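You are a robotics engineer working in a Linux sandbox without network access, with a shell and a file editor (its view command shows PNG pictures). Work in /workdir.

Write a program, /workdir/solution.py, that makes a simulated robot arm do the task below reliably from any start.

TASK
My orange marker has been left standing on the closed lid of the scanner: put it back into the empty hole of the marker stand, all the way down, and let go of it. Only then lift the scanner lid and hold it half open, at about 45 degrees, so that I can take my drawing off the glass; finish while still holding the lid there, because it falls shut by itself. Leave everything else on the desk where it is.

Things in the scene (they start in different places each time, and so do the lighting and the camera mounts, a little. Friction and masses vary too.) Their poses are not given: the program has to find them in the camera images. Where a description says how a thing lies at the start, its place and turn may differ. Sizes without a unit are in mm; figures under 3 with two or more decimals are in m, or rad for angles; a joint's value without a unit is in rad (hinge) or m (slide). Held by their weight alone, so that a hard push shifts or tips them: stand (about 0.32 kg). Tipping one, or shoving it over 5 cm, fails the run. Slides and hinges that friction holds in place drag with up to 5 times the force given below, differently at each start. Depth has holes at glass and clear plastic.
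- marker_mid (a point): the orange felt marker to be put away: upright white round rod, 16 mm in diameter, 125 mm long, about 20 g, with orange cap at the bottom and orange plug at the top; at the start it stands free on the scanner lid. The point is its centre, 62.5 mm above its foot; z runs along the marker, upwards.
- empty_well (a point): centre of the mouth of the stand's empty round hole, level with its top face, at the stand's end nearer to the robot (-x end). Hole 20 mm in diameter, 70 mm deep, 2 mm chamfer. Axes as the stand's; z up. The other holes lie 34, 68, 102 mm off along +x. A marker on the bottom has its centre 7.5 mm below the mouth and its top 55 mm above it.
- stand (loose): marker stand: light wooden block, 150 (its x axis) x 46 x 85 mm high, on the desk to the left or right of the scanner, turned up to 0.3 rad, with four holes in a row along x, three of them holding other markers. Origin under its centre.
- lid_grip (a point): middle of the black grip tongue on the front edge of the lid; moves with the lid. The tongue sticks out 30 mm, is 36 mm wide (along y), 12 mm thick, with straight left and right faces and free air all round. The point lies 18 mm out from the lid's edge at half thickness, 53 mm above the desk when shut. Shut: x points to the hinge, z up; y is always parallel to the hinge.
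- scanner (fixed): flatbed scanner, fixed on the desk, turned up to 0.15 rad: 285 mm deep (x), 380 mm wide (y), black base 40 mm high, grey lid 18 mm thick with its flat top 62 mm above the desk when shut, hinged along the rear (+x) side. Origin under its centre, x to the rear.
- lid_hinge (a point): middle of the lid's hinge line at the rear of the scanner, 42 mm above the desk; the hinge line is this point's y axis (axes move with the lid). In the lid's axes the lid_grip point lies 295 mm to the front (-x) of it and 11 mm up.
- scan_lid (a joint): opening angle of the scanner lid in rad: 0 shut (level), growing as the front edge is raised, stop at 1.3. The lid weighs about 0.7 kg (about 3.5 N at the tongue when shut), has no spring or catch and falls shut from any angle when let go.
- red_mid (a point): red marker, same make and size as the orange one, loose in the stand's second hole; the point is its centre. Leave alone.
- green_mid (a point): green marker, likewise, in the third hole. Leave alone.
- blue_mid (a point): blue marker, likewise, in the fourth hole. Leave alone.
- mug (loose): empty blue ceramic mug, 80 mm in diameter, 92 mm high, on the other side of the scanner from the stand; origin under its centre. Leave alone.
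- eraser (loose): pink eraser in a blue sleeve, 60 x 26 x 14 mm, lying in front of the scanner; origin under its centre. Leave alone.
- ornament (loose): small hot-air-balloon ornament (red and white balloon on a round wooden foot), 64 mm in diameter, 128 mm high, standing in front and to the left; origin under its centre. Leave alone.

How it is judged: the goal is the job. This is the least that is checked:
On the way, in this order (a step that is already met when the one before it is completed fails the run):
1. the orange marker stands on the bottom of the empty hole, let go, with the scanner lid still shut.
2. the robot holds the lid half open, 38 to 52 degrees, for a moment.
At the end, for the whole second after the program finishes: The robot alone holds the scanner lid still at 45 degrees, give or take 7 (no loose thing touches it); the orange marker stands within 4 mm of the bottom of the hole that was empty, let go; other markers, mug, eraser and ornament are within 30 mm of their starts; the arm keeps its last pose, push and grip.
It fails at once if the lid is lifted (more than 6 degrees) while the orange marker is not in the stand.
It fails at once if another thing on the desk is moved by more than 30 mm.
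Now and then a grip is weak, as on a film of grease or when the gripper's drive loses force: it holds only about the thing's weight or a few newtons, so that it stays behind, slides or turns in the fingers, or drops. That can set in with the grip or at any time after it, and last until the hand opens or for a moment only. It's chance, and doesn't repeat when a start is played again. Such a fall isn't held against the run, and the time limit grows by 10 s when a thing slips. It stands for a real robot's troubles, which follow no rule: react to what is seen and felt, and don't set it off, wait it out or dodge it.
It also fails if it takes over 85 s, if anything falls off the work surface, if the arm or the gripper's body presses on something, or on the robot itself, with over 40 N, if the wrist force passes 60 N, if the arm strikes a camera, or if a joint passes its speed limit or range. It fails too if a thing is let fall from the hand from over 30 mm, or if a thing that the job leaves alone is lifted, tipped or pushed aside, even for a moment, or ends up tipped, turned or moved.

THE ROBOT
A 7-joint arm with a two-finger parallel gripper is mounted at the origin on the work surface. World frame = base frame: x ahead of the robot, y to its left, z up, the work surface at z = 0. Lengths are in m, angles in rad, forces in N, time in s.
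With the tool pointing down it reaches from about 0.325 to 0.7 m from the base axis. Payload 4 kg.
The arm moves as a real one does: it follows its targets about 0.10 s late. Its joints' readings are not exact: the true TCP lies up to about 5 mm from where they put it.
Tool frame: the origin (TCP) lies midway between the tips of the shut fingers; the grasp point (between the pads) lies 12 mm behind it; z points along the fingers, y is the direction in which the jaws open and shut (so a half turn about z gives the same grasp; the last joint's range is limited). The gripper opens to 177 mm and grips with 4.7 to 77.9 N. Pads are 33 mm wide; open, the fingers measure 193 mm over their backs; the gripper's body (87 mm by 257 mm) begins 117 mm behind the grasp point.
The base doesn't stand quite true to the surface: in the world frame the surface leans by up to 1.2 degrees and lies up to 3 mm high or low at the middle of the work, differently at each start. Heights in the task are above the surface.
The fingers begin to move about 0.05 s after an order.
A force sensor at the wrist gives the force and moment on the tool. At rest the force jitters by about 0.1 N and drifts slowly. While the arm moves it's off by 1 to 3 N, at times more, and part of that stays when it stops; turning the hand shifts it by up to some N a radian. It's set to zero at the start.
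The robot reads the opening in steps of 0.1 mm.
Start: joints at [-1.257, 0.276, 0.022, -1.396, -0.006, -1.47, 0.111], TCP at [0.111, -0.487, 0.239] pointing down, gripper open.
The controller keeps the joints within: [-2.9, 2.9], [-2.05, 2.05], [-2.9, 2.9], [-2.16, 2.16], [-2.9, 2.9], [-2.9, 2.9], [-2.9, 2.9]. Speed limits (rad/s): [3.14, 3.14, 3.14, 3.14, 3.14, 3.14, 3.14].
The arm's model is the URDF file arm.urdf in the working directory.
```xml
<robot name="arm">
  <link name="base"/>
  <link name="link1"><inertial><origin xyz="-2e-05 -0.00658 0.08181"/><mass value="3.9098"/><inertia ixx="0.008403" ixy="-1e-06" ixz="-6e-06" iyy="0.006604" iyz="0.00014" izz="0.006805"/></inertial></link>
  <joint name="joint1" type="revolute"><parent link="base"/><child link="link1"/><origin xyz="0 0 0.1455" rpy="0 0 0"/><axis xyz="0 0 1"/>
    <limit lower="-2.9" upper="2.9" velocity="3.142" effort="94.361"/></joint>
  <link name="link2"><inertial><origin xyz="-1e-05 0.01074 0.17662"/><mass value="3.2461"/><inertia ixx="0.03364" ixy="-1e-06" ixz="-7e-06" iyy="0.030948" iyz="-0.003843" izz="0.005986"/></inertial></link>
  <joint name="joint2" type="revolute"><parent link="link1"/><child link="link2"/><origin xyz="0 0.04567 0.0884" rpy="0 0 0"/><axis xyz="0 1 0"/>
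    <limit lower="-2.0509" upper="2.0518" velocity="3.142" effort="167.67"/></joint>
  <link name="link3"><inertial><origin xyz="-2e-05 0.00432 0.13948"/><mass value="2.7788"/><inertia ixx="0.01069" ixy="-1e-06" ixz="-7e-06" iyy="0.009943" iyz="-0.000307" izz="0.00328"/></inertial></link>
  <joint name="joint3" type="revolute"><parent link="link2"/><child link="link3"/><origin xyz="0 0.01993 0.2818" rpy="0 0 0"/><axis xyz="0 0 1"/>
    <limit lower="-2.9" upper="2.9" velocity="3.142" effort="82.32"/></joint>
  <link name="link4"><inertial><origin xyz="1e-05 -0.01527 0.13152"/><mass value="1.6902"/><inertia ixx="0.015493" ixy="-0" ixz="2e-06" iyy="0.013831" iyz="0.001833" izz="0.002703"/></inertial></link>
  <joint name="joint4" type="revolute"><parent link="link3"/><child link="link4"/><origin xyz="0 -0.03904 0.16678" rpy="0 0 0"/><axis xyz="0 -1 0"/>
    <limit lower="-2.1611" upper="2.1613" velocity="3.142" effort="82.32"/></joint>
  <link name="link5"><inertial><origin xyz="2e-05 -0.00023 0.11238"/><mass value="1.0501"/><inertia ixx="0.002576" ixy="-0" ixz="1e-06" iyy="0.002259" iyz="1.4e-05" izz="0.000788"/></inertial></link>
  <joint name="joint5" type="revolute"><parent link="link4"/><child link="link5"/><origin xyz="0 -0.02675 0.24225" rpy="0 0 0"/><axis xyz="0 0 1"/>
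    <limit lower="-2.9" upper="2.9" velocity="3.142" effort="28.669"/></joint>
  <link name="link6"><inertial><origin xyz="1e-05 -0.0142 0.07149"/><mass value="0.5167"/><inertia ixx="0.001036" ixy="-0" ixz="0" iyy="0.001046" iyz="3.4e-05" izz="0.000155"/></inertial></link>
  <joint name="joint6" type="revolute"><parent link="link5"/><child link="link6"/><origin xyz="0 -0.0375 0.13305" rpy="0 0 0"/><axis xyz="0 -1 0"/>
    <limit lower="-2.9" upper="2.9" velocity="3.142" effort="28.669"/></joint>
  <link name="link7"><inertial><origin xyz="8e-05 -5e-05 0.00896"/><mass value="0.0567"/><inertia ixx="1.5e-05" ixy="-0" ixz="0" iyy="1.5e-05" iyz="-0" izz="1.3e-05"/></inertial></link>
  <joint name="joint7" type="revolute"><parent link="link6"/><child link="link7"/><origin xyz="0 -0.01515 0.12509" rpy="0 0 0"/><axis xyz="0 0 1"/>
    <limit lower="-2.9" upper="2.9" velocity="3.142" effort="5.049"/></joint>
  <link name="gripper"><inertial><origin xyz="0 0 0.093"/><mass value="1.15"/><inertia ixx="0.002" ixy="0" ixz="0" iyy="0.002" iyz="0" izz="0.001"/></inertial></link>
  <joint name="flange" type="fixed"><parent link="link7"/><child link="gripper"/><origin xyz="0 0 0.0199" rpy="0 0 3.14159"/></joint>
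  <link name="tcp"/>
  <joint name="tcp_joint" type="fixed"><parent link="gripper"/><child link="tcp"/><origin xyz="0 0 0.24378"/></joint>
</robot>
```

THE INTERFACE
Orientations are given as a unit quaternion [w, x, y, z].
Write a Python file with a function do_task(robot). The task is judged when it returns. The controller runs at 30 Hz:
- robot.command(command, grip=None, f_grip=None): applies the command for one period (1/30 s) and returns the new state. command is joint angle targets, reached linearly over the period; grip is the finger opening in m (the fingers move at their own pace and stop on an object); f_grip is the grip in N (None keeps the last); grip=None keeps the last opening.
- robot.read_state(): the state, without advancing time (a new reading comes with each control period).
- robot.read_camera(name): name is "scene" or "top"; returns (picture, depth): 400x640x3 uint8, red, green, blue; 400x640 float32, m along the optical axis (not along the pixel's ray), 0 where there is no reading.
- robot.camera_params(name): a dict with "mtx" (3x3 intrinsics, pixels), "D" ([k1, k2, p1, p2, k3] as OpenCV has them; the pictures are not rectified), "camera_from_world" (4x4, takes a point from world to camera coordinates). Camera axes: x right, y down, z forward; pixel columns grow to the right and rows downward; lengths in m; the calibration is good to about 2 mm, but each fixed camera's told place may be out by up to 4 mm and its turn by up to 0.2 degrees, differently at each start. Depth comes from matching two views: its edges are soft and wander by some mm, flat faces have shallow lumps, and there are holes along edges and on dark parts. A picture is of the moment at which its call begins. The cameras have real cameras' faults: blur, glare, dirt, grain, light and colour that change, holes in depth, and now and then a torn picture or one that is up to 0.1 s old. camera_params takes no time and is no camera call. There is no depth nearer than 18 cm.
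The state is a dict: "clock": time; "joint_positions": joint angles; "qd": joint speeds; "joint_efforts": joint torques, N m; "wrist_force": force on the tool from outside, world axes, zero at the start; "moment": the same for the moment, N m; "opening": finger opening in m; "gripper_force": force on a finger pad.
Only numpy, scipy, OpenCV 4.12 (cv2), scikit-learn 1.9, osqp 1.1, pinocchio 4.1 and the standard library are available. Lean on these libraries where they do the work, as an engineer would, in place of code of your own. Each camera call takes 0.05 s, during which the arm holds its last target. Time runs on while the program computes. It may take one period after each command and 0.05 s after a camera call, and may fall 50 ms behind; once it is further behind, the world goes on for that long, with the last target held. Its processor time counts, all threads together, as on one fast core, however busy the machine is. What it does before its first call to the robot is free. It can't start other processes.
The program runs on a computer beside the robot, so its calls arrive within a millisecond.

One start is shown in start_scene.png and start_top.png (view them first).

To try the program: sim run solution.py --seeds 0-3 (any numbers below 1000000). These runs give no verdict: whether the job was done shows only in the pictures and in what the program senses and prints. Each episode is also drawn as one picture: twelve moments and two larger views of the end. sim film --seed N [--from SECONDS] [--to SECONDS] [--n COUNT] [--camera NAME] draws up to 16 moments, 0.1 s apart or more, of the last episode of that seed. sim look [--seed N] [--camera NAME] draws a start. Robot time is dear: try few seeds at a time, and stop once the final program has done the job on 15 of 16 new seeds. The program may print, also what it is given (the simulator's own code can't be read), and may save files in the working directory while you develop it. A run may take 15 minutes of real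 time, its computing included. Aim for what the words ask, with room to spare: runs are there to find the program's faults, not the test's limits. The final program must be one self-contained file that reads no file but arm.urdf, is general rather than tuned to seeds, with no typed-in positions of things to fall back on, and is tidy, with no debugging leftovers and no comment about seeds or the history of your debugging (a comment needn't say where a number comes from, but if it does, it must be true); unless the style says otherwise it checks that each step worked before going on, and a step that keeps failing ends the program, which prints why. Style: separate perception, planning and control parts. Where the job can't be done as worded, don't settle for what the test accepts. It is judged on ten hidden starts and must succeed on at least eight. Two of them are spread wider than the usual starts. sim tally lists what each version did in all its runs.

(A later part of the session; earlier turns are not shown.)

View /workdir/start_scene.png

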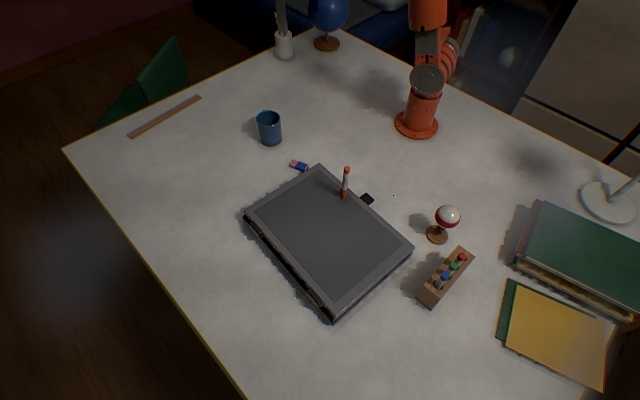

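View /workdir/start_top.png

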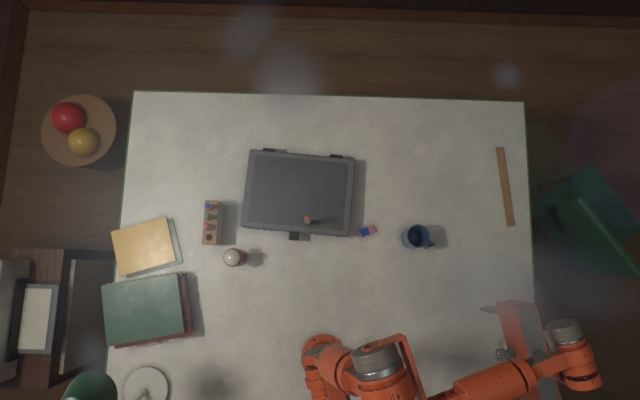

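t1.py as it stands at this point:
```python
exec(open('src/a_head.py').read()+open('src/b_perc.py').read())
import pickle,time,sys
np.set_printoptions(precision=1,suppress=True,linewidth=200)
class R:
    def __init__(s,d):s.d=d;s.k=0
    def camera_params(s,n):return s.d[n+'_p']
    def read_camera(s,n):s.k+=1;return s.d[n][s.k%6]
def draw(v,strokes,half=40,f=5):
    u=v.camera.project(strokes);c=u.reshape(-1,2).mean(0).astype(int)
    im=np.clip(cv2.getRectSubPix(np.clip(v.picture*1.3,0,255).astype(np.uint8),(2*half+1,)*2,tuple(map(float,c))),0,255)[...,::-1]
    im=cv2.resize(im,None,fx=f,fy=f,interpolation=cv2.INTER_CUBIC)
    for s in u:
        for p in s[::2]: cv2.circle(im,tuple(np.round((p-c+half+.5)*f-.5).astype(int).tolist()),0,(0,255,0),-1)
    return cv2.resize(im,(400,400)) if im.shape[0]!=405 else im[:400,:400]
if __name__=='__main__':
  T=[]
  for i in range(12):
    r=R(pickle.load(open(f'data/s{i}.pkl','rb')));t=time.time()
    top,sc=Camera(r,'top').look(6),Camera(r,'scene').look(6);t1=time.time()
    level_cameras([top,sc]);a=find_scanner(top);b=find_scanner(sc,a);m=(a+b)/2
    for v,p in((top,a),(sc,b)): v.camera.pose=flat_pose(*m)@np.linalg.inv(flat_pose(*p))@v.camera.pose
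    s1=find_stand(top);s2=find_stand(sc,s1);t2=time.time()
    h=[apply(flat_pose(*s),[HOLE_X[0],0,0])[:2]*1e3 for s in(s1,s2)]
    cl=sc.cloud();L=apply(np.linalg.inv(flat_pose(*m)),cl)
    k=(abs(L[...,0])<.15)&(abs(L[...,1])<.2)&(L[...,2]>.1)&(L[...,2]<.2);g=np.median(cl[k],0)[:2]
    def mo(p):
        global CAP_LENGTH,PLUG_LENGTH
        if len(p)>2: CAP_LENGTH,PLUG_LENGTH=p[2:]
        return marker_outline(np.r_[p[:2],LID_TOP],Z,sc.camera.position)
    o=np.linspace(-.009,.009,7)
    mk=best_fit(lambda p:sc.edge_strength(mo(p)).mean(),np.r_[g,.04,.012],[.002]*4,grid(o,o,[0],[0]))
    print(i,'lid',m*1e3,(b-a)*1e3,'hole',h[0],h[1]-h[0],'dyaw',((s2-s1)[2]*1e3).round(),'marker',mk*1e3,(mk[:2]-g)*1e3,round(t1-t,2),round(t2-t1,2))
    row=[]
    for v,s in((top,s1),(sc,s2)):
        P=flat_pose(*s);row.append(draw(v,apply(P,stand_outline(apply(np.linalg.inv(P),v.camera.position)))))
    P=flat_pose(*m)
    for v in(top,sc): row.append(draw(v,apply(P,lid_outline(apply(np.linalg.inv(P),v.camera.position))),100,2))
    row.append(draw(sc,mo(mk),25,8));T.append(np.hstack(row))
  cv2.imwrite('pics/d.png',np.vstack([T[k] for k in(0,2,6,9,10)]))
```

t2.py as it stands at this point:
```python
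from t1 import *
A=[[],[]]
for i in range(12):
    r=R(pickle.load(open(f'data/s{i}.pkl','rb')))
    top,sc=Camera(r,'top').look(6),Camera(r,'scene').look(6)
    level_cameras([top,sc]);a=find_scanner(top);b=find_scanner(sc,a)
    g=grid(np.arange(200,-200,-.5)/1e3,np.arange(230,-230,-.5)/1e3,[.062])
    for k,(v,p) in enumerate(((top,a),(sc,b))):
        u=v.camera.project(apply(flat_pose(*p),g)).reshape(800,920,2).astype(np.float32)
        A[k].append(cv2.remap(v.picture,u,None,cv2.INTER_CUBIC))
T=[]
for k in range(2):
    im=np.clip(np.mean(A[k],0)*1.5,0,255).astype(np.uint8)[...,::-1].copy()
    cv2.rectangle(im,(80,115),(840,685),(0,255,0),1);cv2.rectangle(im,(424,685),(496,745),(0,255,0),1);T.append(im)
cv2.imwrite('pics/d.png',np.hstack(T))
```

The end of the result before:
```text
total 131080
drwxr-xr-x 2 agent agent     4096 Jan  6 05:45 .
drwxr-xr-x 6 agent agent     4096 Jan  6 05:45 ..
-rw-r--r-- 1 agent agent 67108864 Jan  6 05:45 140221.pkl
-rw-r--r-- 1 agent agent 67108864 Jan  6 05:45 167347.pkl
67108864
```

```bash
cd /workdir; cat > rec.py <<'E'
import pickle,numpy as np,cv2
np.set_printoptions(precision=2,suppress=True,linewidth=200)
exec(open('src/a_head.py').read()+open('src/c_kin.py').read())
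K=Kinematics();T=[]
for n in('167347','140221'):
    u=pickle._Unpickler(open(f'log/{n}.pkl','rb'))
    try:u.load()
    except Exception as e:pass
    M=list(u.memo.values())
    S=[m for m in M if isinstance(m,dict) and 'cmd' in m];I=[m for m in M if isinstance(m,tuple) and len(m)==3 and m[1] .__class__ is str and m[1] in('top','scene')]
    print(len(S),[round(i[0],1) for i in I])
    for k,s in enumerate(S):
        t=s['clock']
        if n=='167347' and(k%6==0 and t<27 or 15.2<t<15.7 or 23.7<t<24.1 or 25.1<t<25.6) or n!='167347' and (k%5==0 and (11.5<t<17 or 22.4<t<26)):
            a,b=K.forward(s['joint_positions']),K.forward(s['cmd'])
            print('%.2f'%t,(b[:3,3]*1e3).round(1),((a-b)[:3,3]*1e3).round(1),s['wrist_force'],s['moment'],'%.1f %.1f'%(s['opening']*1e3,s['gripper_force']))
    row=[]
    for t0,t1,c in((6,7,(265,210) if n=='167347' else(328,190)),(9,10,(222,120) if n=='167347' else (235,120)),(11,11.8,(222,120) if n=='167347' else (235,120)),(15.5,16.2,(222,120)if n=='167347' else (235,120)),(22,22.6,(325,170))):
        F=[i[2][0] for i in I if t0<i[0]<t1 and i[1]=='scene']
        im=np.mean(F,0).astype(np.uint8)[c[1]-60:c[1]+50,c[0]-32:c[0]+32,::-1];row.append(cv2.resize(im,None,fx=6,fy=6,interpolation=cv2.INTER_CUBIC))
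    T.append(np.hstack(row))
cv2.imwrite('pics/d.png',np.vstack(T))
E
python3 rec.py
```

View /workdir/pics/d.png

```text
936 [0.1, 0.1, 0.2, 0.2, 0.3, 0.3, 0.4, 0.4, 0.5, 0.5, 0.6, 0.6, 4.9, 4.9, 5.0, 6.0, 6.1, 6.1, 9.7, 9.8, 9.8, 9.9, 9.9, 10.0, 10.0, 10.1, 10.1, 11.2, 11.3, 11.3, 11.4, 11.4, 11.5, 16.0, 16.0, 16.1, 20.3]
0.88 [ 112.1 -484.9  236.8] [-0. -0. -0.] [ 0.2   0.06 -0.03] [ 0.01 -0.03  0.01] 177.4 0.0
1.07 [ 116.3 -481.4  236.8] [-3.6 -2.2 -0.2] [-0.59  0.03  0.26] [-0.03  0.02  0.  ] 149.3 0.0
1.27 [ 135.7 -464.7  236.4] [-10.9  -9.1   0.1] [-0.01  0.55  0.78] [-0.02  0.02  0.  ] 109.4 0.0
1.48 [ 176.2 -430.1  235.7] [-21.8 -17.4   0.5] [0.6  0.89 0.22] [-0.05  0.01  0.01] 69.4 0.0
1.68 [ 237.8 -377.5  234.6] [-31.3 -25.8   1. ] [-2.55  0.85  0.59] [-0.03  0.02  0.  ] 60.2 0.0
1.88 [ 316.1 -310.5  233.2] [-37.2 -32.2   1.3] [-0.04  1.54  3.2 ] [-0.03  0.    0.01] 60.1 0.0
2.08 [ 404.  -235.4  231.7] [-41.7 -33.8   1.4] [ 2.34  0.97 -0.03] [-0.01 -0.06 -0.  ] 60.1 0.0
2.27 [ 492.7 -159.6  230.1] [-38.9 -30.9   1.6] [3.57 1.36 1.65] [-0.   -0.06  0.  ] 60.1 0.0
2.48 [573.2 -90.7 228.7] [-33.2 -25.7   1.8] [ 0.83  0.52 -0.86] [ 0.03 -0.08  0.  ] 60.1 0.0
2.67 [637.9 -35.4 227.6] [-26.  -18.4   1.7] [1.87 0.66 2.38] [ 0.06 -0.1   0.02] 60.1 0.0
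2.88 [682.1   2.4 226.8] [-16.9  -9.9   1.4] [ 0.7   2.28 -0.42] [ 0.06 -0.11  0.  ] 60.1 0.0
3.08 [704.8  21.8 226.4] [-8.  -1.8  1. ] [ 0.88  0.47 -0.74] [ 0.07 -0.11  0.01] 60.1 0.0
3.27 [710.8  27.  226.3] [-1.6  3.5  0.7] [ 1.2   1.03 -0.49] [ 0.05 -0.09  0.01] 60.1 0.0
3.48 [710.9  27.  226.2] [-0.2  2.7  1.1] [0.55 0.55 0.15] [ 0.01 -0.05  0.02] 60.1 0.0
3.67 [710.9  27.  226. ] [-0.1  2.2  0.6] [ 0.4   0.78 -0.25] [ 0.03 -0.05  0.02] 60.1 0.0
3.88 [710.7  27.1 216.7] [-0.5  0.4  3.6] [-0.02  0.77 -1.18] [ 0.02 -0.05  0.01] 60.1 0.0
4.08 [710.3  27.1 192.1] [ 0.5 -0.   8.4] [0.3  1.14 0.28] [ 0.02 -0.06  0.02] 60.1 0.0
4.28 [709.8  27.1 164.6] [0.3 0.5 7.8] [ 1.59  0.72 -0.18] [ 0.02 -0.06  0.01] 60.1 0.0
4.47 [709.5  27.1 149.8] [-0.1  0.6  1. ] [ 0.58  0.62 -0.46] [ 0.03 -0.07  0.01] 60.1 0.0
4.67 [709.5  27.1 148.3] [ 0.   0.2 -1.2] [ 0.53  0.22 -0.17] [ 0.01 -0.06  0.01] 60.1 0.0
4.88 [709.5  27.1 148.3] [ 0.1  0.  -0.1] [0.62 0.66 0.26] [ 0.01 -0.06  0.01] 60.1 0.0
5.22 [709.5  27.1 148.3] [ 0. -0.  0.] [0.49 0.59 0.21] [ 0.02 -0.06  0.01] 38.3 0.0
5.42 [709.5  27.1 148.3] [ 0. -0.  0.] [0.52 0.55 0.12] [ 0.03 -0.05  0.01] 15.4 20.0
5.62 [709.5  27.1 148.3] [ 0. -0.  0.] [0.48 0.58 0.17] [ 0.02 -0.05  0.01] 15.4 20.0
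5.83 [709.5  27.1 148.3] [ 0. -0.  0.] [0.5  0.43 0.23] [ 0.02 -0.05  0.02] 15.4 20.0
6.03 [709.5  27.1 148.3] [ 0. -0.  0.] [0.42 0.51 0.08] [ 0.02 -0.05  0.  ] 15.4 20.0
6.38 [709.6  27.1 151.7] [-0.1  0.1 -3.5] [ 0.41  0.57 -0.16] [-0.   -0.08  0.01] 15.4 20.0
6.58 [709.8  27.1 167.3] [-0.6 -0.7 -7. ] [-0.37  1.01 -0.19] [ 0.02 -0.05  0.01] 15.4 20.0
6.78 [710.2  27.1 189.2] [-0.  -1.5 -5.4] [-0.34  0.89 -0.8 ] [ 0.02 -0.05  0.02] 15.4 20.0
6.97 [710.5  27.1 204.8] [-0.  -2.  -1.3] [-0.19  1.06  0.47] [ 0.01 -0.04  0.02] 15.4 20.0
7.17 [710.6  27.1 208.3] [-0.  -1.8  2.1] [ 0.07  0.62 -0.17] [ 0.01 -0.03  0.  ] 15.4 20.0
7.38 [710.6  27.1 208.3] [-0.2 -0.3  0.6] [ 0.14  0.47 -0.07] [ 0.03 -0.05  0.01] 15.4 20.0
7.58 [709.9  25.9 208.3] [0.6 1.2 0.2] [ 0.19  0.41 -0.06] [ 0.02 -0.04  0.01] 15.4 20.0
7.78 [701.1  11.4 208.5] [ 5.3  9.9 -3.6] [0.7  0.61 0.52] [ 0.08 -0.09  0.01] 15.4 20.0
7.97 [677.9 -26.6 209.2] [12.3 21.5 -3.4] [1.15 2.08 0.83] [ 0.09 -0.1   0.01] 15.4 20.0
8.18 [640.4 -88.1 210.2] [18.8 31.5 -2.7] [ 0.56  0.83 -0.04] [ 0.09 -0.09  0.01] 15.4 20.0
8.38 [ 593.1 -165.6  211.6] [22.9 36.5 -2. ] [0.78 0.72 2.72] [ 0.05 -0.08  0.01] 15.4 20.0
8.57 [ 543.2 -247.4  213. ] [23.4 36.2 -1.6] [ 2.    1.68 -1.16] [ 0.03 -0.06  0.01] 15.4 20.0
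8.78 [ 498.5 -320.7  214.2] [18.8 28.6 -1.4] [ 0.66 -0.93 -0.11] [-0.07  0.01  0.01] 15.4 20.0
8.97 [ 465.5 -374.9  215.2] [12.1 21.2 -0.9] [-0.97 -1.32 -0.4 ] [-0.04 -0.01  0.01] 15.4 20.0
9.18 [ 447.3 -404.6  215.7] [ 5.1 11.2  0.1] [ 0.37  0.37 -0.23] [-0.04  0.    0.02] 15.4 20.0
9.38 [ 442.3 -412.9  215.8] [0.8 2.5 0.1] [-0.26 -0.5  -0.28] [-0.04 -0.02  0.02] 15.4 20.0
9.57 [ 442.2 -413.   215.8] [0.3 0.7 0. ] [0.67 0.74 0.  ] [ 0.03 -0.06  0.01] 15.4 20.0
10.22 [ 442.2 -413.   215.7] [0.1 0.3 0.1] [ 0.51  0.52 -0.11] [ 0.02 -0.05  0.01] 15.4 20.0
10.43 [ 442.2 -413.1  209.1] [ 1.2 -0.9  5.7] [0.58 0.27 0.96] [ 0.01 -0.07  0.01] 15.4 20.0
10.62 [ 442.2 -413.3  194.9] [ 0.6 -0.5  6.9] [ 1.65  0.1  -1.23] [ 0.02 -0.04  0.01] 15.4 20.0
10.82 [ 442.1 -413.4  185. ] [ 0.1 -0.1  3.3] [-0.    1.45 -0.13] [ 0.02 -0.05  0.02] 15.4 20.0
11.03 [ 442.1 -413.4  183.8] [ 0.1 -0.   0.2] [ 0.45  0.56 -0.21] [ 0.03 -0.05  0.  ] 15.4 20.0
11.22 [ 442.1 -413.4  183.8] [ 0.1 -0.   0. ] [ 0.57  0.62 -0.22] [ 0.02 -0.05  0.01] 15.4 20.0
11.72 [ 442.1 -413.4  183.1] [-0.  -0.1  0.7] [ 0.6   0.34 -0.15] [ 0.01 -0.06  0.01] 15.4 20.0
11.93 [ 442.  -413.4  178.9] [0.1 0.  1.9] [0.74 0.44 0.2 ] [ 0.03 -0.05  0.01] 15.4 20.0
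12.12 [ 442.  -413.4  174.7] [0.1 0.  1.8] [ 0.88  0.56 -0.41] [ 0.02 -0.06  0.01] 15.4 20.0
12.32 [ 441.9 -413.4  170.5] [-0.1 -0.1  1.8] [ 0.82  0.18 -0.21] [ 0.01 -0.05  0.01] 15.4 20.0
12.53 [ 441.8 -413.4  166.3] [ 0.  -0.   1.8] [0.2  0.6  0.46] [ 0.02 -0.06  0.01] 15.4 20.0
12.72 [ 441.7 -413.4  162.1] [0.1 0.1 1.8] [0.12 0.11 0.36] [ 0.01 -0.06  0.01] 15.4 20.0
12.93 [ 441.7 -413.4  157.9] [ 0.  -0.   1.8] [1.08 0.59 0.38] [ 0.03 -0.06  0.01] 15.4 20.0
13.12 [ 441.6 -413.4  153.7] [0.1 0.  1.8] [0.65 0.99 0.26] [ 0.03 -0.05  0.  ] 15.4 20.0
13.32 [ 441.5 -413.4  149.5] [0.  0.  1.8] [ 0.79  0.98 -0.25] [ 0.03 -0.05  0.01] 15.4 20.0
13.53 [ 441.4 -413.4  145.3] [-0.  -0.   1.8] [ 0.52  0.5  -0.5 ] [ 0.02 -0.05  0.02] 15.4 20.0
13.72 [ 441.4 -413.4  141.1] [ 0.  -0.   1.8] [ 0.52  0.47 -0.46] [ 0.01 -0.06  0.01] 15.4 20.0
13.93 [ 441.3 -413.4  136.9] [0.1 0.1 1.8] [ 0.45  0.8  -0.28] [ 0.03 -0.06  0.02] 15.4 20.0
14.12 [ 441.2 -413.4  132.7] [0.  0.  1.8] [ 0.63  0.58 -0.15] [ 0.03 -0.04  0.02] 15.4 20.0
14.32 [ 441.1 -413.4  128.5] [-0.  -0.1  1.8] [0.08 0.64 0.1 ] [ 0.03 -0.05  0.  ] 15.4 20.0
14.53 [ 441.1 -413.4  124.3] [ 0.  -0.   1.8] [ 0.16  0.88 -0.21] [ 0.02 -0.04  0.02] 15.4 20.0
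14.72 [ 441.  -413.4  120.1] [0.1 0.  1.8] [0.42 0.52 0.01] [ 0.02 -0.06  0.01] 15.4 20.0
14.93 [ 440.9 -413.4  115.9] [-0.  -0.   1.8] [ 0.3   0.37 -0.18] [ 0.01 -0.05  0.01] 15.4 20.0
15.12 [ 440.8 -413.4  111.7] [0.  0.  1.8] [ 0.36  0.17 -0.05] [ 0.02 -0.07  0.01] 15.4 20.0
15.22 [ 440.8 -413.4  109.6] [ 0.  -0.   1.8] [ 0.44  0.41 -0.58] [ 0.02 -0.05  0.01] 15.4 20.0
15.26 [ 440.8 -413.4  108.9] [0.  0.  1.8] [ 0.48  0.83 -0.5 ] [ 0.02 -0.05  0.02] 15.4 20.0
15.29 [ 440.8 -413.4  108.2] [0.  0.  1.8] [ 0.14  0.8  -0.52] [ 0.02 -0.06  0.01] 15.4 20.0
15.32 [ 440.8 -413.4  107.5] [0.  0.  1.8] [ 0.64  0.45 -0.68] [ 0.03 -0.06  0.01] 15.4 20.0
15.36 [ 440.7 -413.4  106.8] [-0.  -0.   1.8] [ 0.79  0.13 -0.16] [ 0.02 -0.05  0.01] 15.4 20.0
15.39 [ 440.7 -413.4  106.1] [-0.  -0.1  1.8] [0.81 0.29 0.15] [ 0.01 -0.05  0.01] 15.4 20.0
15.43 [ 440.7 -413.4  105.4] [-0.  -0.1  1.8] [0.62 0.06 0.43] [ 0.02 -0.07  0.01] 15.4 20.0
15.46 [ 440.7 -413.4  104.7] [-0.  -0.2  2.1] [0.54 0.39 3.81] [ 0.08 -0.06  0.01] 15.4 20.0
15.49 [ 440.7 -413.4  104.7] [-0.1 -0.2  2.1] [0.19 1.01 6.9 ] [ 0.16 -0.02  0.01] 15.4 20.0
15.53 [ 440.7 -413.4  104.7] [ 0.1 -0.4  2. ] [0.46 1.37 8.41] [ 0.28 -0.04  0.01] 15.4 20.0
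15.56 [ 440.7 -413.4  104.7] [ 0.1 -0.5  2. ] [0.44 1.32 9.24] [ 0.36 -0.01  0.01] 15.4 20.0
15.59 [ 440.7 -413.4  104.7] [ 0.2 -0.6  2. ] [0.3  1.51 9.43] [0.39 0.01 0.01] 15.4 20.0
15.62 [ 440.7 -413.4  104.7] [ 0.2 -0.6  2. ] [0.32 1.52 9.5 ] [0.39 0.01 0.01] 15.4 20.0
15.66 [ 440.7 -413.4  104.7] [ 0.2 -0.6  2. ] [0.32 1.61 9.59] [0.42 0.03 0.01] 15.4 20.0
15.69 [ 440.7 -413.4  104.7] [ 0.2 -0.6  2. ] [0.37 1.56 9.57] [0.41 0.03 0.01] 15.4 20.0
15.72 [ 440.7 -413.4  104.7] [ 0.2 -0.6  2. ] [0.32 1.51 9.62] [0.42 0.03 0.  ] 15.4 20.0
15.93 [ 440.7 -413.4  104.7] [ 0.2 -0.6  2. ] [0.23 1.62 9.55] [0.42 0.03 0.01] 15.4 20.0
16.27 [ 440.7 -413.4  104.7] [-0.  -0.3 -0. ] [ 0.46  0.94 -0.03] [ 0.03 -0.05  0.  ] 30.9 0.0
16.48 [ 440.7 -413.4  104.7] [-0.1 -0.3 -0.2] [ 0.45  0.62 -0.03] [ 0.03 -0.07  0.01] 49.6 0.0
16.68 [ 440.7 -413.4  104.7] [-0.1 -0.3 -0.2] [0.4  0.6  0.01] [ 0.03 -0.06  0.  ] 50.0 0.0
16.88 [ 440.7 -413.4  105.6] [-0.1 -0.3 -1.1] [0.38 0.57 0.05] [ 0.03 -0.05  0.01] 50.0 0.0
17.07 [ 441.  -413.4  121. ] [ -1.9   0.6 -13.1] [ 0.12  0.53 -1.69] [ 0.03 -0.05  0.  ] 50.0 0.0
17.27 [ 441.6 -413.4  154.7] [ -1.7  -0.8 -18.4] [ 0.39 -0.49 -1.14] [ 0.02 -0.07  0.01] 50.0 0.0
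17.48 [ 442.2 -413.4  188.4] [ -2.1  -2.1 -15.8] [ 1.43 -0.11  0.03] [ 0.03 -0.05  0.01] 50.0 0.0
17.68 [ 442.5 -413.4  203.9] [-2.1 -2.4 -6.4] [0.31 0.39 0.46] [ 0.02 -0.06  0.01] 50.0 0.0
17.88 [ 442.5 -413.4  204.7] [-1.  -0.8 -1.1] [0.83 0.65 0.32] [ 0.02 -0.07  0.01] 50.0 0.0
18.07 [ 442.5 -413.4  204.7] [-0.3 -0.2 -0.5] [0.61 0.8  0.19] [ 0.02 -0.06  0.02] 50.0 0.0
18.27 [ 442.7 -408.2  205. ] [ 0.5 -4.4  0.9] [ 1.86 -0.62  0.11] [-0.13 -0.16  0.01] 64.3 0.0
18.48 [ 443.2 -385.5  205.9] [ -0.1 -12.2   0.2] [ 0.28 -0.2   0.82] [-0.04 -0.05  0.01] 64.9 0.0
18.68 [ 444.4 -340.8  207.9] [ -0.2 -21.2  -0.2] [ 0.95 -1.67  0.22] [-0.03 -0.05  0.01] 65.0 0.0
18.88 [ 446.  -278.   210.7] [ -0.2 -28.3  -0.1] [ 0.23 -0.06  1.9 ] [-0.01 -0.06  0.  ] 65.0 0.0
19.07 [ 447.9 -205.8  213.8] [ -0.1 -31.1   0.1] [-0.48 -0.8  -0.78] [ 0.   -0.06  0.01] 65.0 0.0
19.27 [ 449.7 -135.6  216.9] [  0.2 -28.3   0.4] [2.48 0.31 0.33] [ 0.03 -0.04  0.01] 65.0 0.0
19.48 [451.1 -78.1 219.4] [  0.4 -20.8   0.8] [-0.23  0.1  -0.11] [ 0.06 -0.05  0.01] 65.0 0.0
19.68 [452.1 -40.6 221.1] [  0.9 -11.5   1.1] [-1.16 -0.07  0.69] [ 0.08 -0.05  0.  ] 65.0 0.0
19.88 [452.5 -24.7 221.8] [ 1.1 -3.   1. ] [ 0.76  1.07 -0.14] [ 0.08 -0.04  0.01] 65.0 0.0
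20.07 [452.5 -22.7 221.9] [0.4 0.2 0.7] [ 0.15  0.6  -0.01] [ 0.04 -0.05  0.01] 65.0 0.0
20.27 [452.5 -22.7 221.9] [0.2 0.2 0.6] [ 0.4   0.66 -0.04] [ 0.02 -0.05  0.01] 65.0 0.0
20.62 [452.5 -22.7 219.8] [-0.4  0.2  2.3] [ 0.36 -0.24  0.14] [ 0.02 -0.06  0.01] 65.0 0.0
20.82 [452.2 -22.7 204.3] [-1.2  0.2  8.9] [0.11 0.15 1.04] [ 0.02 -0.06  0.01] 65.0 0.0
21.02 [451.6 -22.6 171.5] [-0.5  0.6 15.6] [0.74 1.17 0.57] [ 0.01 -0.05  0.01] 65.0 0.0
21.23 [450.9 -22.6 128.1] [-0.5  0.8 19. ] [-0.7  -0.01 -1.53] [ 0.02 -0.06  0.  ] 65.0 0.0
21.43 [450.1 -22.6  85.8] [-0.7  0.7 17.3] [0.7  0.18 0.02] [ 0.02 -0.06  0.03] 65.0 0.0
21.62 [449.6 -22.6  55.6] [-1.   0.8 11.1] [ 0.07 -0.43 -1.01] [ 0.02 -0.06  0.01] 65.0 0.0
21.82 [449.3 -22.6  43. ] [-0.8  0.8  3.6] [0.53 0.58 0.69] [ 0.02 -0.07  0.02] 65.0 0.0
22.02 [449.3 -22.6  41.9] [-0.1  0.5  0.2] [ 0.27  0.47 -0.15] [ 0.02 -0.05  0.01] 65.0 0.0
22.23 [449.3 -22.6  41.9] [0.1 0.2 0.1] [0.56 0.47 0.03] [ 0.02 -0.07  0.02] 65.0 0.0
22.57 [449.7 -22.5  41.9] [-0.4  0.   0. ] [0.43 0.69 0.15] [ 0.02 -0.04  0.01] 65.0 0.0
22.77 [452.1 -22.2  41.9] [-3.3 -0.3 -1.2] [0.63 0.61 0.07] [ 0.04 -0.04  0.01] 65.0 0.0
22.98 [454.4 -21.9  41.8] [-1.5 -0.2 -0.5] [0.67 0.7  0.49] [ 0.02 -0.06  0.01] 65.0 0.0
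23.18 [456.8 -21.5  41.8] [-1.2 -0.3 -0.2] [0.78 0.58 0.07] [ 0.01 -0.05  0.01] 65.0 0.0
23.38 [459.2 -21.2  41.7] [-1.1 -0.3 -0. ] [0.24 0.39 0.23] [ 0.02 -0.05  0.01] 65.0 0.0
23.57 [461.6 -20.9  41.7] [-1.1 -0.4  0. ] [0.2  0.71 0.19] [ 0.02 -0.06  0.01] 65.0 0.0
23.71 [463.2 -20.7  41.7] [-1.  -0.4  0. ] [ 0.58  0.5  -0.07] [ 0.02 -0.05  0.01] 65.0 0.0
23.74 [463.6 -20.6  41.7] [-1.1 -0.4  0. ] [0.35 0.35 0.02] [ 0.02 -0.05  0.01] 65.0 0.0
23.77 [464.  -20.6  41.6] [-1.1 -0.4  0. ] [0.51 0.39 0.18] [ 0.01 -0.06  0.01] 65.0 0.0
23.81 [464.4 -20.5  41.6] [-1.1 -0.4  0. ] [0.5  0.12 0.03] [ 0.02 -0.05  0.02] 65.0 0.0
23.84 [464.8 -20.5  41.6] [-1.1 -0.4  0. ] [0.49 0.31 0.12] [ 0.02 -0.06  0.01] 65.0 0.0
23.88 [465.1 -20.4  41.6] [-1.3 -0.5  0. ] [-0.04  0.54  0.89] [ 0.01  0.15 -0.  ] 65.0 0.5
23.91 [465.5 -20.4  41.6] [-1.7 -0.5 -0. ] [-1.32  0.36  1.65] [-0.02  0.37  0.01] 65.0 0.8
23.94 [465.9 -20.3  41.6] [-2.1 -0.6 -0. ] [-1.83  0.38  2.42] [-0.02  0.59  0.02] 65.0 1.3
23.98 [466.3 -20.2  41.6] [-2.5 -0.6 -0.1] [-2.77  0.65  3.32] [0.01 0.81 0.02] 65.0 1.8
24.01 [466.3 -20.2  41.6] [-2.5 -0.6 -0.1] [-4.02  0.76  4.3 ] [0.   1.07 0.02] 65.0 2.3
24.04 [466.3 -20.2  41.6] [-2.5 -0.7 -0.2] [-4.76  0.77  4.85] [0.04 1.26 0.02] 65.0 2.7
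24.07 [466.3 -20.2  41.6] [-2.5 -0.7 -0.2] [-5.55  0.66  5.39] [0.04 1.39 0.01] 65.0 3.0
24.18 [466.3 -20.2  41.6] [-2.5 -0.7 -0.2] [-5.7   0.53  5.64] [0.03 1.43 0.01] 65.0 3.1
24.38 [466.2 -20.3  41.6] [-2.4 -0.6 -0.2] [-5.64  0.52  5.48] [0.02 1.43 0.01] 65.0 3.1
24.57 [462.4 -20.8  41.7] [ 1.4 -0.1 -0.4] [-2.77  0.17  2.73] [-0.03  0.7   0.01] 65.0 1.6
24.77 [459.4 -21.2  41.7] [ 2.7  0.2 -0.5] [ 1.04  0.8  -0.44] [ 0.02 -0.04  0.01] 65.0 0.0
24.98 [459.4 -21.2  41.7] [ 0.2 -0.1 -0.1] [ 0.77  0.39 -0.18] [ 0.01 -0.05  0.01] 65.0 0.0
25.11 [459.4 -21.2  41.7] [ 0.2 -0.1 -0. ] [0.78 0.53 0.17] [ 0.02 -0.05  0.01] 65.0 0.0
25.14 [459.4 -21.2  41.7] [ 0.1 -0.1  0. ] [0.82 0.52 0.18] [ 0.02 -0.06  0.01] 64.3 0.0
25.18 [459.4 -21.2  41.7] [ 0.1 -0.1  0. ] [0.83 0.58 0.15] [ 0.03 -0.05 -0.  ] 60.6 0.0
25.21 [459.4 -21.2  41.7] [ 0.1 -0.1  0. ] [0.7  0.53 0.19] [ 0.02 -0.06  0.02] 55.5 0.0
25.24 [459.4 -21.2  41.7] [ 0.1 -0.1  0.1] [0.71 0.5  0.16] [ 0.02 -0.05  0.02] 49.6 0.0
25.27 [459.4 -21.2  41.7] [ 0.1 -0.1  0.1] [0.71 0.56 0.21] [ 0.03 -0.06  0.01] 43.3 0.0
25.31 [459.4 -21.2  41.7] [ 0.1 -0.1  0.1] [0.79 0.5  0.13] [ 0.02 -0.06  0.02] 36.9 0.0
25.34 [459.4 -21.2  41.7] [0.  0.2 0.1] [ 0.59 -1.32 -0.36] [-0.43 -0.03  0.01] 36.0 6.0
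25.38 [459.4 -21.2  41.7] [0.  0.1 0.1] [0.11 1.64 0.35] [0.34 0.05 0.01] 36.0 6.0
25.41 [459.4 -21.2  41.7] [0.  0.2 0.1] [ 0.39  0.08 -0.12] [-0.05  0.02  0.  ] 36.0 6.0
25.44 [459.4 -21.2  41.7] [0.  0.2 0. ] [0.22 0.68 0.16] [0.13 0.04 0.01] 36.0 6.0
25.48 [459.4 -21.2  41.7] [0.  0.2 0.1] [ 0.36  0.69 -0.01] [0.09 0.02 0.  ] 36.0 6.0
25.51 [459.4 -21.2  41.7] [0.1 0.2 0.1] [ 0.39  0.87 -0.05] [0.12 0.02 0.01] 36.0 6.0
25.54 [459.4 -21.2  41.7] [0.  0.2 0.1] [ 0.31  0.66 -0.12] [0.11 0.03 0.  ] 36.0 6.0
25.57 [459.4 -21.2  41.7] [0.  0.2 0.1] [0.37 0.79 0.35] [0.12 0.   0.01] 36.0 6.0
25.77 [459.4 -21.2  41.7] [0.  0.2 0. ] [0.67 1.13 0.31] [ 0.17 -0.06  0.01] 36.0 6.0
25.98 [459.4 -21.2  41.7] [0.  0.2 0. ] [0.43 1.29 0.45] [0.13 0.   0.02] 36.0 6.0
26.32 [459.4 -21.2  41.7] [0. 0. 0.] [0.68 0.66 0.01] [ 0.03 -0.04  0.02] 40.3 0.0
26.52 [459.4 -21.2  41.7] [ 0. -0.  0.] [ 0.57  0.59 -0.04] [ 0.02 -0.06  0.  ] 59.5 0.0
26.73 [459.4 -21.2  41.7] [ 0. -0.  0.] [0.62 0.57 0.01] [ 0.02 -0.05  0.03] 59.9 0.0
26.93 [459.4 -21.2  41.7] [ 0. -0.  0.] [0.61 0.57 0.18] [ 0.02 -0.05  0.02] 60.1 0.0
numpy/_core/fromnumeric.py:3860: RuntimeWarning: Mean of empty slice.
  return _methods._mean(a, axis=axis, dtype=dtype,
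numpy/_core/_methods.py:144: RuntimeWarning: invalid value encountered in scalar divide
  ret = ret.dtype.type(ret / rcount)
/workdir/rec.py:20: RuntimeWarning: invalid value encountered in cast
  im=np.mean(F,0).astype(np.uint8)[c[1]-60:c[1]+50,c[0]-32:c[0]+32,::-1];row.append(cv2.resize(im,None,fx=6,fy=6,interpolation=cv2.INTER_CUBIC))
Traceback (most recent call last):
  File "/workdir/rec.py", line 20, in <module>
    im=np.mean(F,0).astype(np.uint8)[c[1]-60:c[1]+50,c[0]-32:c[0]+32,::-1];row.append(cv2.resize(im,None,fx=6,fy=6,interpolation=cv2.INTER_CUBIC))
       ~~~~~~~~~~~~~~~~~~~~~~~~~~~~~^^^^^^^^^^^^^^^^^^^^^^^^^^^^^^^^^^^^^^
IndexError: invalid index to scalar variable.
```

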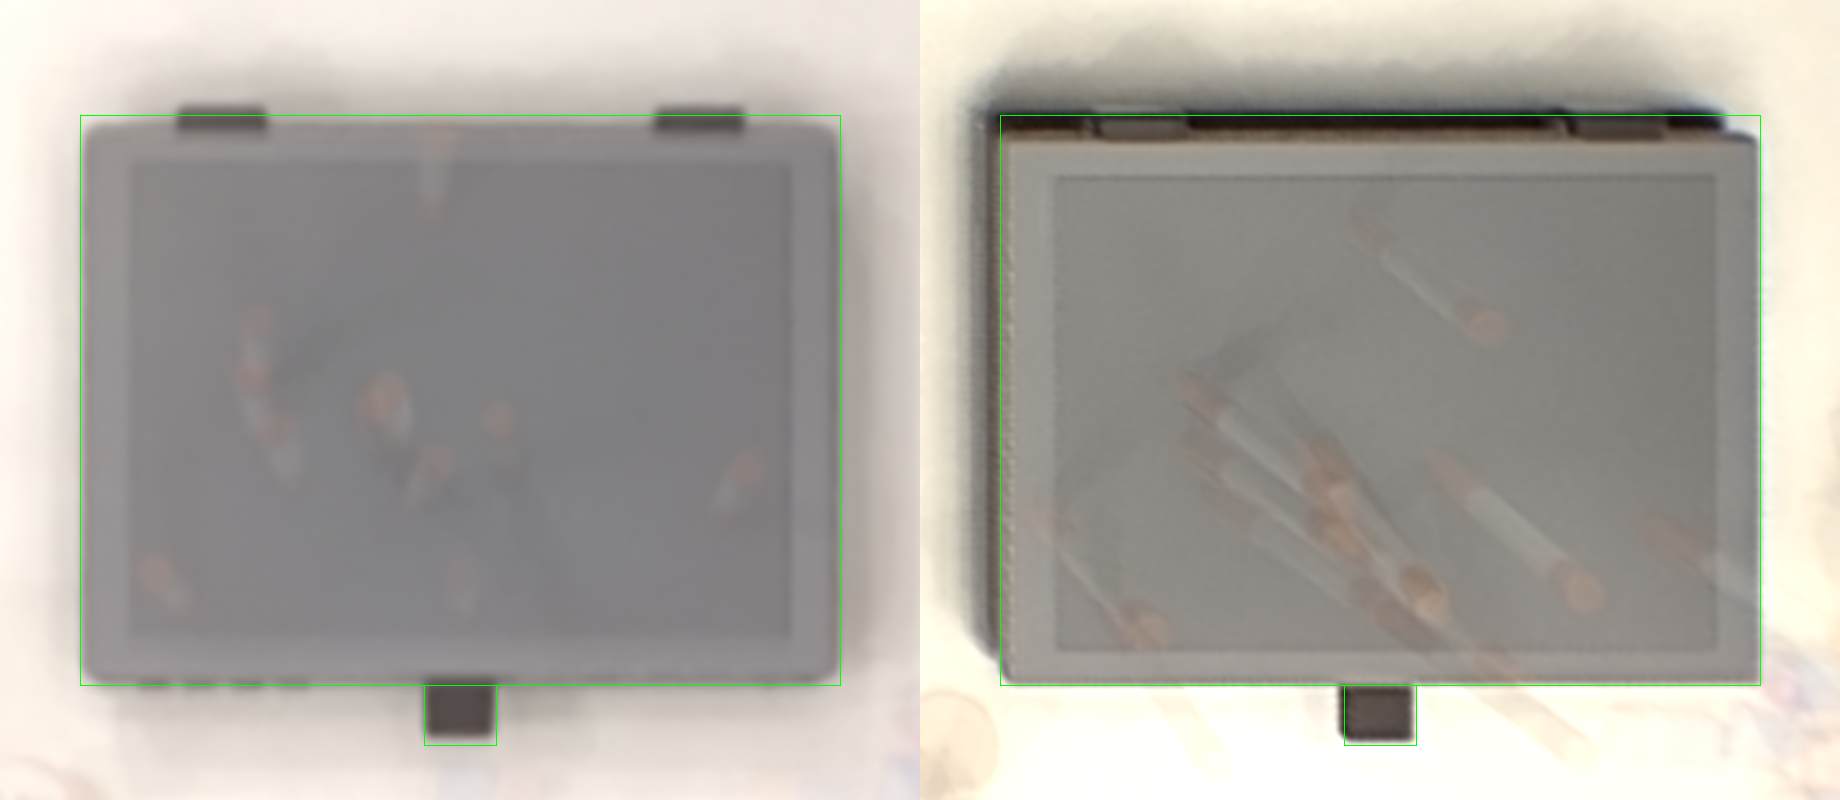

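```bash
cd /workdir; sed -i "s/,(22,22.6,(325,170)))/,(20,20.6,(322,130)))/; s/^    for k,s in enumerate(S):/    for k,s in enumerate(S if n!='167347' else []):/" rec.py; python3 rec.py | tail -62;  sim film --seed 1 --from 30.5 --to 31.5 --n 1
```

View /workdir/pics/d.png

```text
936 [0.1, 0.1, 0.2, 0.2, 0.3, 0.3, 0.4, 0.4, 0.5, 0.5, 0.6, 0.6, 4.9, 4.9, 5.0, 6.0, 6.1, 6.1, 9.7, 9.8, 9.8, 9.9, 9.9, 10.0, 10.0, 10.1, 10.1, 11.2, 11.3, 11.3, 11.4, 11.4, 11.5, 16.0, 16.0, 16.1, 20.3]
927 [0.1, 0.1, 0.2, 0.2, 0.3, 0.3, 0.4, 0.4, 0.5, 0.5, 0.6, 0.6, 4.9, 4.9, 5.0, 6.0, 6.1, 6.1, 9.7, 9.7, 9.8, 9.8, 9.9, 9.9, 10.0, 10.0, 10.1, 11.2, 11.3, 11.3, 11.4, 11.4, 11.5, 16.0, 16.0, 16.1, 20.3]
11.57 [ 427.6 -297.5  178.3] [0. 0. 0.] [-0.1  -0.34 -0.47] [-0.01  0.04 -0.  ] 15.4 20.0
11.74 [ 427.6 -297.4  176.9] [ 0.  -0.   1.3] [-0.15 -0.03 -0.08] [-0.02  0.03  0.01] 15.4 20.0
11.91 [ 427.6 -297.4  173.4] [-0.  -0.   1.8] [-0.01 -0.05 -0.27] [-0.01  0.03 -0.  ] 15.4 20.0
12.07 [ 427.6 -297.3  169.9] [-0.  -0.   1.8] [ 0.08  0.09 -0.66] [-0.02  0.03  0.02] 15.4 20.0
12.24 [ 427.6 -297.3  166.4] [-0.2 -0.3  1.8] [ 0.29 -0.4  -0.95] [-0.01  0.03  0.01] 15.4 20.0
12.41 [ 427.6 -297.2  162.9] [-0.2 -0.3  1.8] [-0.23  0.15 -0.19] [-0.01  0.04  0.  ] 15.4 20.0
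12.57 [ 427.6 -297.2  159.4] [-0.2 -0.2  1.8] [ 0.11 -0.13 -0.88] [-0.02  0.03 -0.  ] 15.4 20.0
12.74 [ 427.7 -297.1  155.9] [-0.2 -0.4  1.8] [ 0.16 -0.03 -0.14] [-0.    0.02  0.  ] 15.4 20.0
12.91 [ 427.7 -297.1  152.4] [-0.2 -0.3  1.8] [-0.45  0.11 -0.71] [-0.    0.03 -0.01] 15.4 20.0
13.07 [ 427.7 -297.   148.9] [-0.2 -0.3  1.8] [ 0.03 -0.15 -0.5 ] [-0.    0.02  0.  ] 15.4 20.0
13.24 [ 427.7 -297.   145.4] [-0.1 -0.2  1.8] [-0.15  0.05 -0.64] [-0.01  0.03 -0.  ] 15.4 20.0
13.41 [ 427.7 -296.9  141.9] [ 0.  -0.   1.8] [-0.28 -0.15 -0.77] [ 0.    0.02 -0.  ] 15.4 20.0
13.57 [ 427.7 -296.9  138.4] [-0.  -0.1  1.8] [-0.4  -0.22 -0.88] [-0.01  0.03  0.  ] 15.4 20.0
13.74 [ 427.7 -296.8  134.9] [-0.  -0.1  1.8] [-0.29 -0.62 -1.1 ] [ 0.    0.03 -0.  ] 15.4 20.0
13.91 [ 427.7 -296.8  131.4] [-0.  -0.1  1.8] [-0.17 -0.01 -0.33] [-0.    0.04  0.  ] 15.4 20.0
14.07 [ 427.8 -296.7  127.9] [-0.  -0.   1.8] [ 0.13 -0.17 -0.43] [-0.01  0.03 -0.  ] 15.4 20.0
14.24 [ 427.8 -296.7  124.4] [ 0.  -0.   1.8] [-0.4  -0.07 -0.69] [-0.02  0.03  0.01] 15.4 20.0
14.41 [ 427.8 -296.6  120.9] [0.  0.  1.8] [-0.03 -0.37 -0.51] [-0.01  0.03  0.  ] 15.4 20.0
14.57 [ 427.8 -296.5  117.4] [0.  0.  1.8] [-0.65  0.26 -0.37] [-0.01  0.04 -0.  ] 15.4 20.0
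14.74 [ 427.8 -296.5  113.9] [0.  0.  1.8] [-0.15 -0.04 -0.28] [-0.02  0.01 -0.  ] 15.4 20.0
14.91 [ 427.8 -296.4  110.4] [-0.  -0.   1.8] [-0.58  0.14 -0.43] [ 0.01  0.02 -0.  ] 15.4 20.0
15.07 [ 427.8 -296.4  106.9] [-0.1 -0.1  1.8] [-0.3  -0.02 -0.37] [-0.01  0.03  0.  ] 15.4 20.0
15.24 [ 427.8 -296.3  103.4] [-0.  -0.1  1.8] [-0.73  0.12 -0.49] [-0.01  0.04 -0.01] 15.4 20.0
15.41 [ 427.9 -296.3   99.9] [-0.  -0.   1.8] [-0.02 -0.17 -0.05] [-0.01  0.03  0.  ] 15.4 20.0
15.57 [ 427.9 -296.3   98.5] [ 0.5 -0.5  2. ] [-0.98  0.98 10.79] [ 0.32  0.17 -0.  ] 15.4 20.0
15.74 [ 427.9 -296.3   98.5] [ 0.7 -0.6  2. ] [-0.95  1.   11.13] [ 0.35  0.2  -0.  ] 15.4 20.0
15.91 [ 427.9 -296.3   98.5] [ 0.7 -0.6  2. ] [-0.96  1.   11.1 ] [0.35 0.2  0.  ] 15.4 20.0
16.23 [ 427.9 -296.3   98.5] [ 0.8 -0.6  0.8] [-0.02 -0.51 -1.03] [-0.01  0.02  0.  ] 19.8 0.0
16.39 [ 427.9 -296.3   98.5] [ 0.1 -0.2 -0.2] [-0.23 -0.26 -0.34] [ 0.    0.03 -0.01] 46.6 0.0
16.56 [ 427.9 -296.3   98.5] [ 0.1 -0.2 -0.2] [-0.14 -0.13 -0.35] [-0.02  0.04  0.  ] 50.0 0.0
16.73 [ 427.9 -296.3   98.5] [ 0.1 -0.2 -0.2] [-0.24 -0.18 -0.44] [-0.    0.03  0.  ] 50.0 0.0
16.89 [ 427.9 -296.3   99.4] [ 0.1 -0.2 -1.1] [-0.21 -0.25 -0.38] [ 0.    0.03 -0.  ] 50.0 0.0
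22.52 [442.2  27.3  41.2] [0.1 0.1 0.1] [-0.17 -0.23 -0.23] [-0.02  0.04 -0.  ] 65.0 0.0
22.69 [443.7  27.1  41.2] [-1.8  0.2 -0.5] [-0.12 -0.13 -0.29] [-0.01  0.03 -0.01] 65.0 0.0
22.86 [445.7  26.8  41.2] [-3.2  0.5 -1.1] [-0.76 -0.03 -0.34] [-0.02  0.05 -0.01] 65.0 0.0
23.02 [447.7  26.6  41.2] [-1.6  0.7 -0.4] [-0.62 -0.3   0.13] [-0.02  0.03 -0.01] 65.0 0.0
23.19 [449.7  26.3  41.2] [-1.3  0.4 -0.2] [-0.13 -0.31 -0.13] [-0.02  0.03 -0.01] 65.0 0.0
23.36 [451.7  26.1  41.2] [-1.1  0.1 -0.1] [-0.26  0.29 -0.13] [-0.01  0.03  0.01] 65.0 0.0
23.52 [453.7  25.8  41.2] [-1.1  0.  -0. ] [-0.71 -0.03 -0.04] [-0.02  0.04 -0.01] 65.0 0.0
23.69 [455.3  25.6  41.2] [-2.3  0.1 -0.2] [-5.04  1.76  4.46] [0.46 1.15 0.03] 65.0 2.4
23.86 [455.3  25.6  41.2] [-2.3  0.  -0.2] [-6.36  1.97  5.55] [0.53 1.43 0.02] 65.0 3.0
24.02 [455.2  25.6  41.2] [-2.3  0.  -0.2] [-6.45  1.99  5.46] [0.54 1.42 0.03] 65.0 3.0
24.19 [453.1  25.9  41.2] [-0.1 -0.2 -0.2] [-6.26  1.94  5.5 ] [0.53 1.42 0.03] 65.0 3.0
24.36 [449.2  26.4  41.2] [ 3.5 -1.  -0.6] [-0.51 -0.25 -0.36] [-0.02  0.   -0.01] 65.0 0.0
24.52 [448.3  26.5  41.2] [ 0.8 -1.1 -0.4] [-0.48 -0.68 -0.24] [-0.01  0.04  0.  ] 65.0 0.0
24.69 [448.3  26.5  41.2] [ 0.2 -0.7 -0.1] [-0.22 -0.43 -0.23] [-0.01  0.03  0.01] 65.0 0.0
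24.86 [448.3  26.5  41.2] [ 0.1 -0.4  0. ] [-0.31 -0.31 -0.07] [-0.    0.03 -0.  ] 60.6 0.0
25.02 [448.3  26.5  41.2] [-0.1 -1.5 -0. ] [ 0.04 -1.52 -0.81] [-0.62 -0.09  0.  ] 36.0 6.0
25.19 [448.3  26.5  41.2] [-0.1 -1.6 -0. ] [-0.24  0.34 -0.42] [0.12 0.07 0.01] 36.0 6.0
25.36 [448.3  26.5  41.2] [-0.1 -1.5 -0. ] [-0.16 -0.59 -0.68] [-0.13  0.01  0.  ] 36.0 6.0
25.52 [448.3  26.5  41.2] [-0.1 -1.5 -0. ] [-0.08 -0.62 -0.67] [-0.14 -0.   -0.01] 36.0 6.0
25.69 [448.3  26.5  41.2] [-0.1 -1.5 -0. ] [-0.1  -0.7  -0.64] [-0.15 -0.    0.  ] 36.0 6.0
picture: /workdir/pics/part_0_1.png
```

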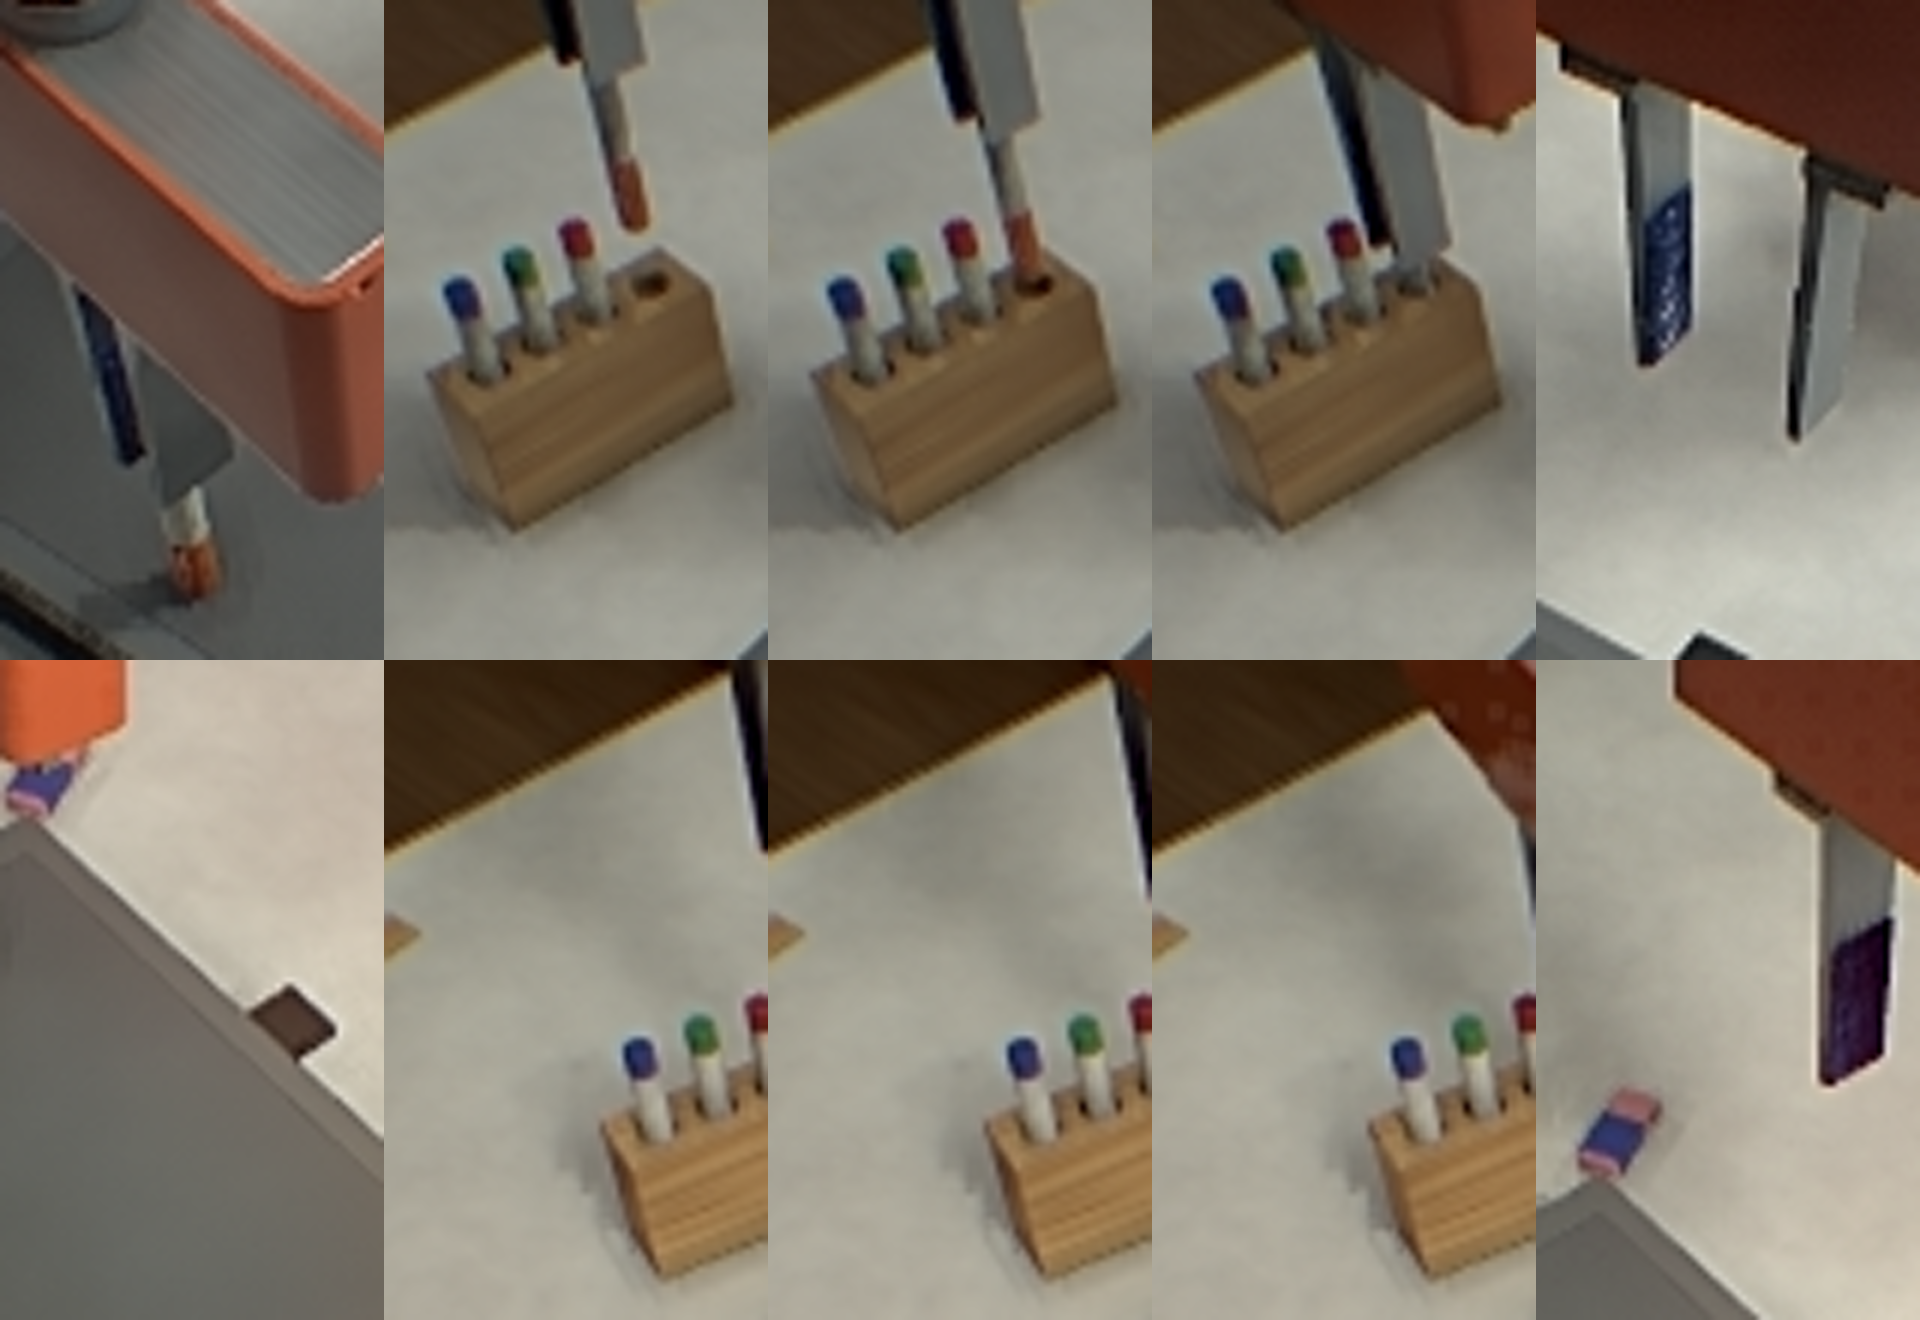

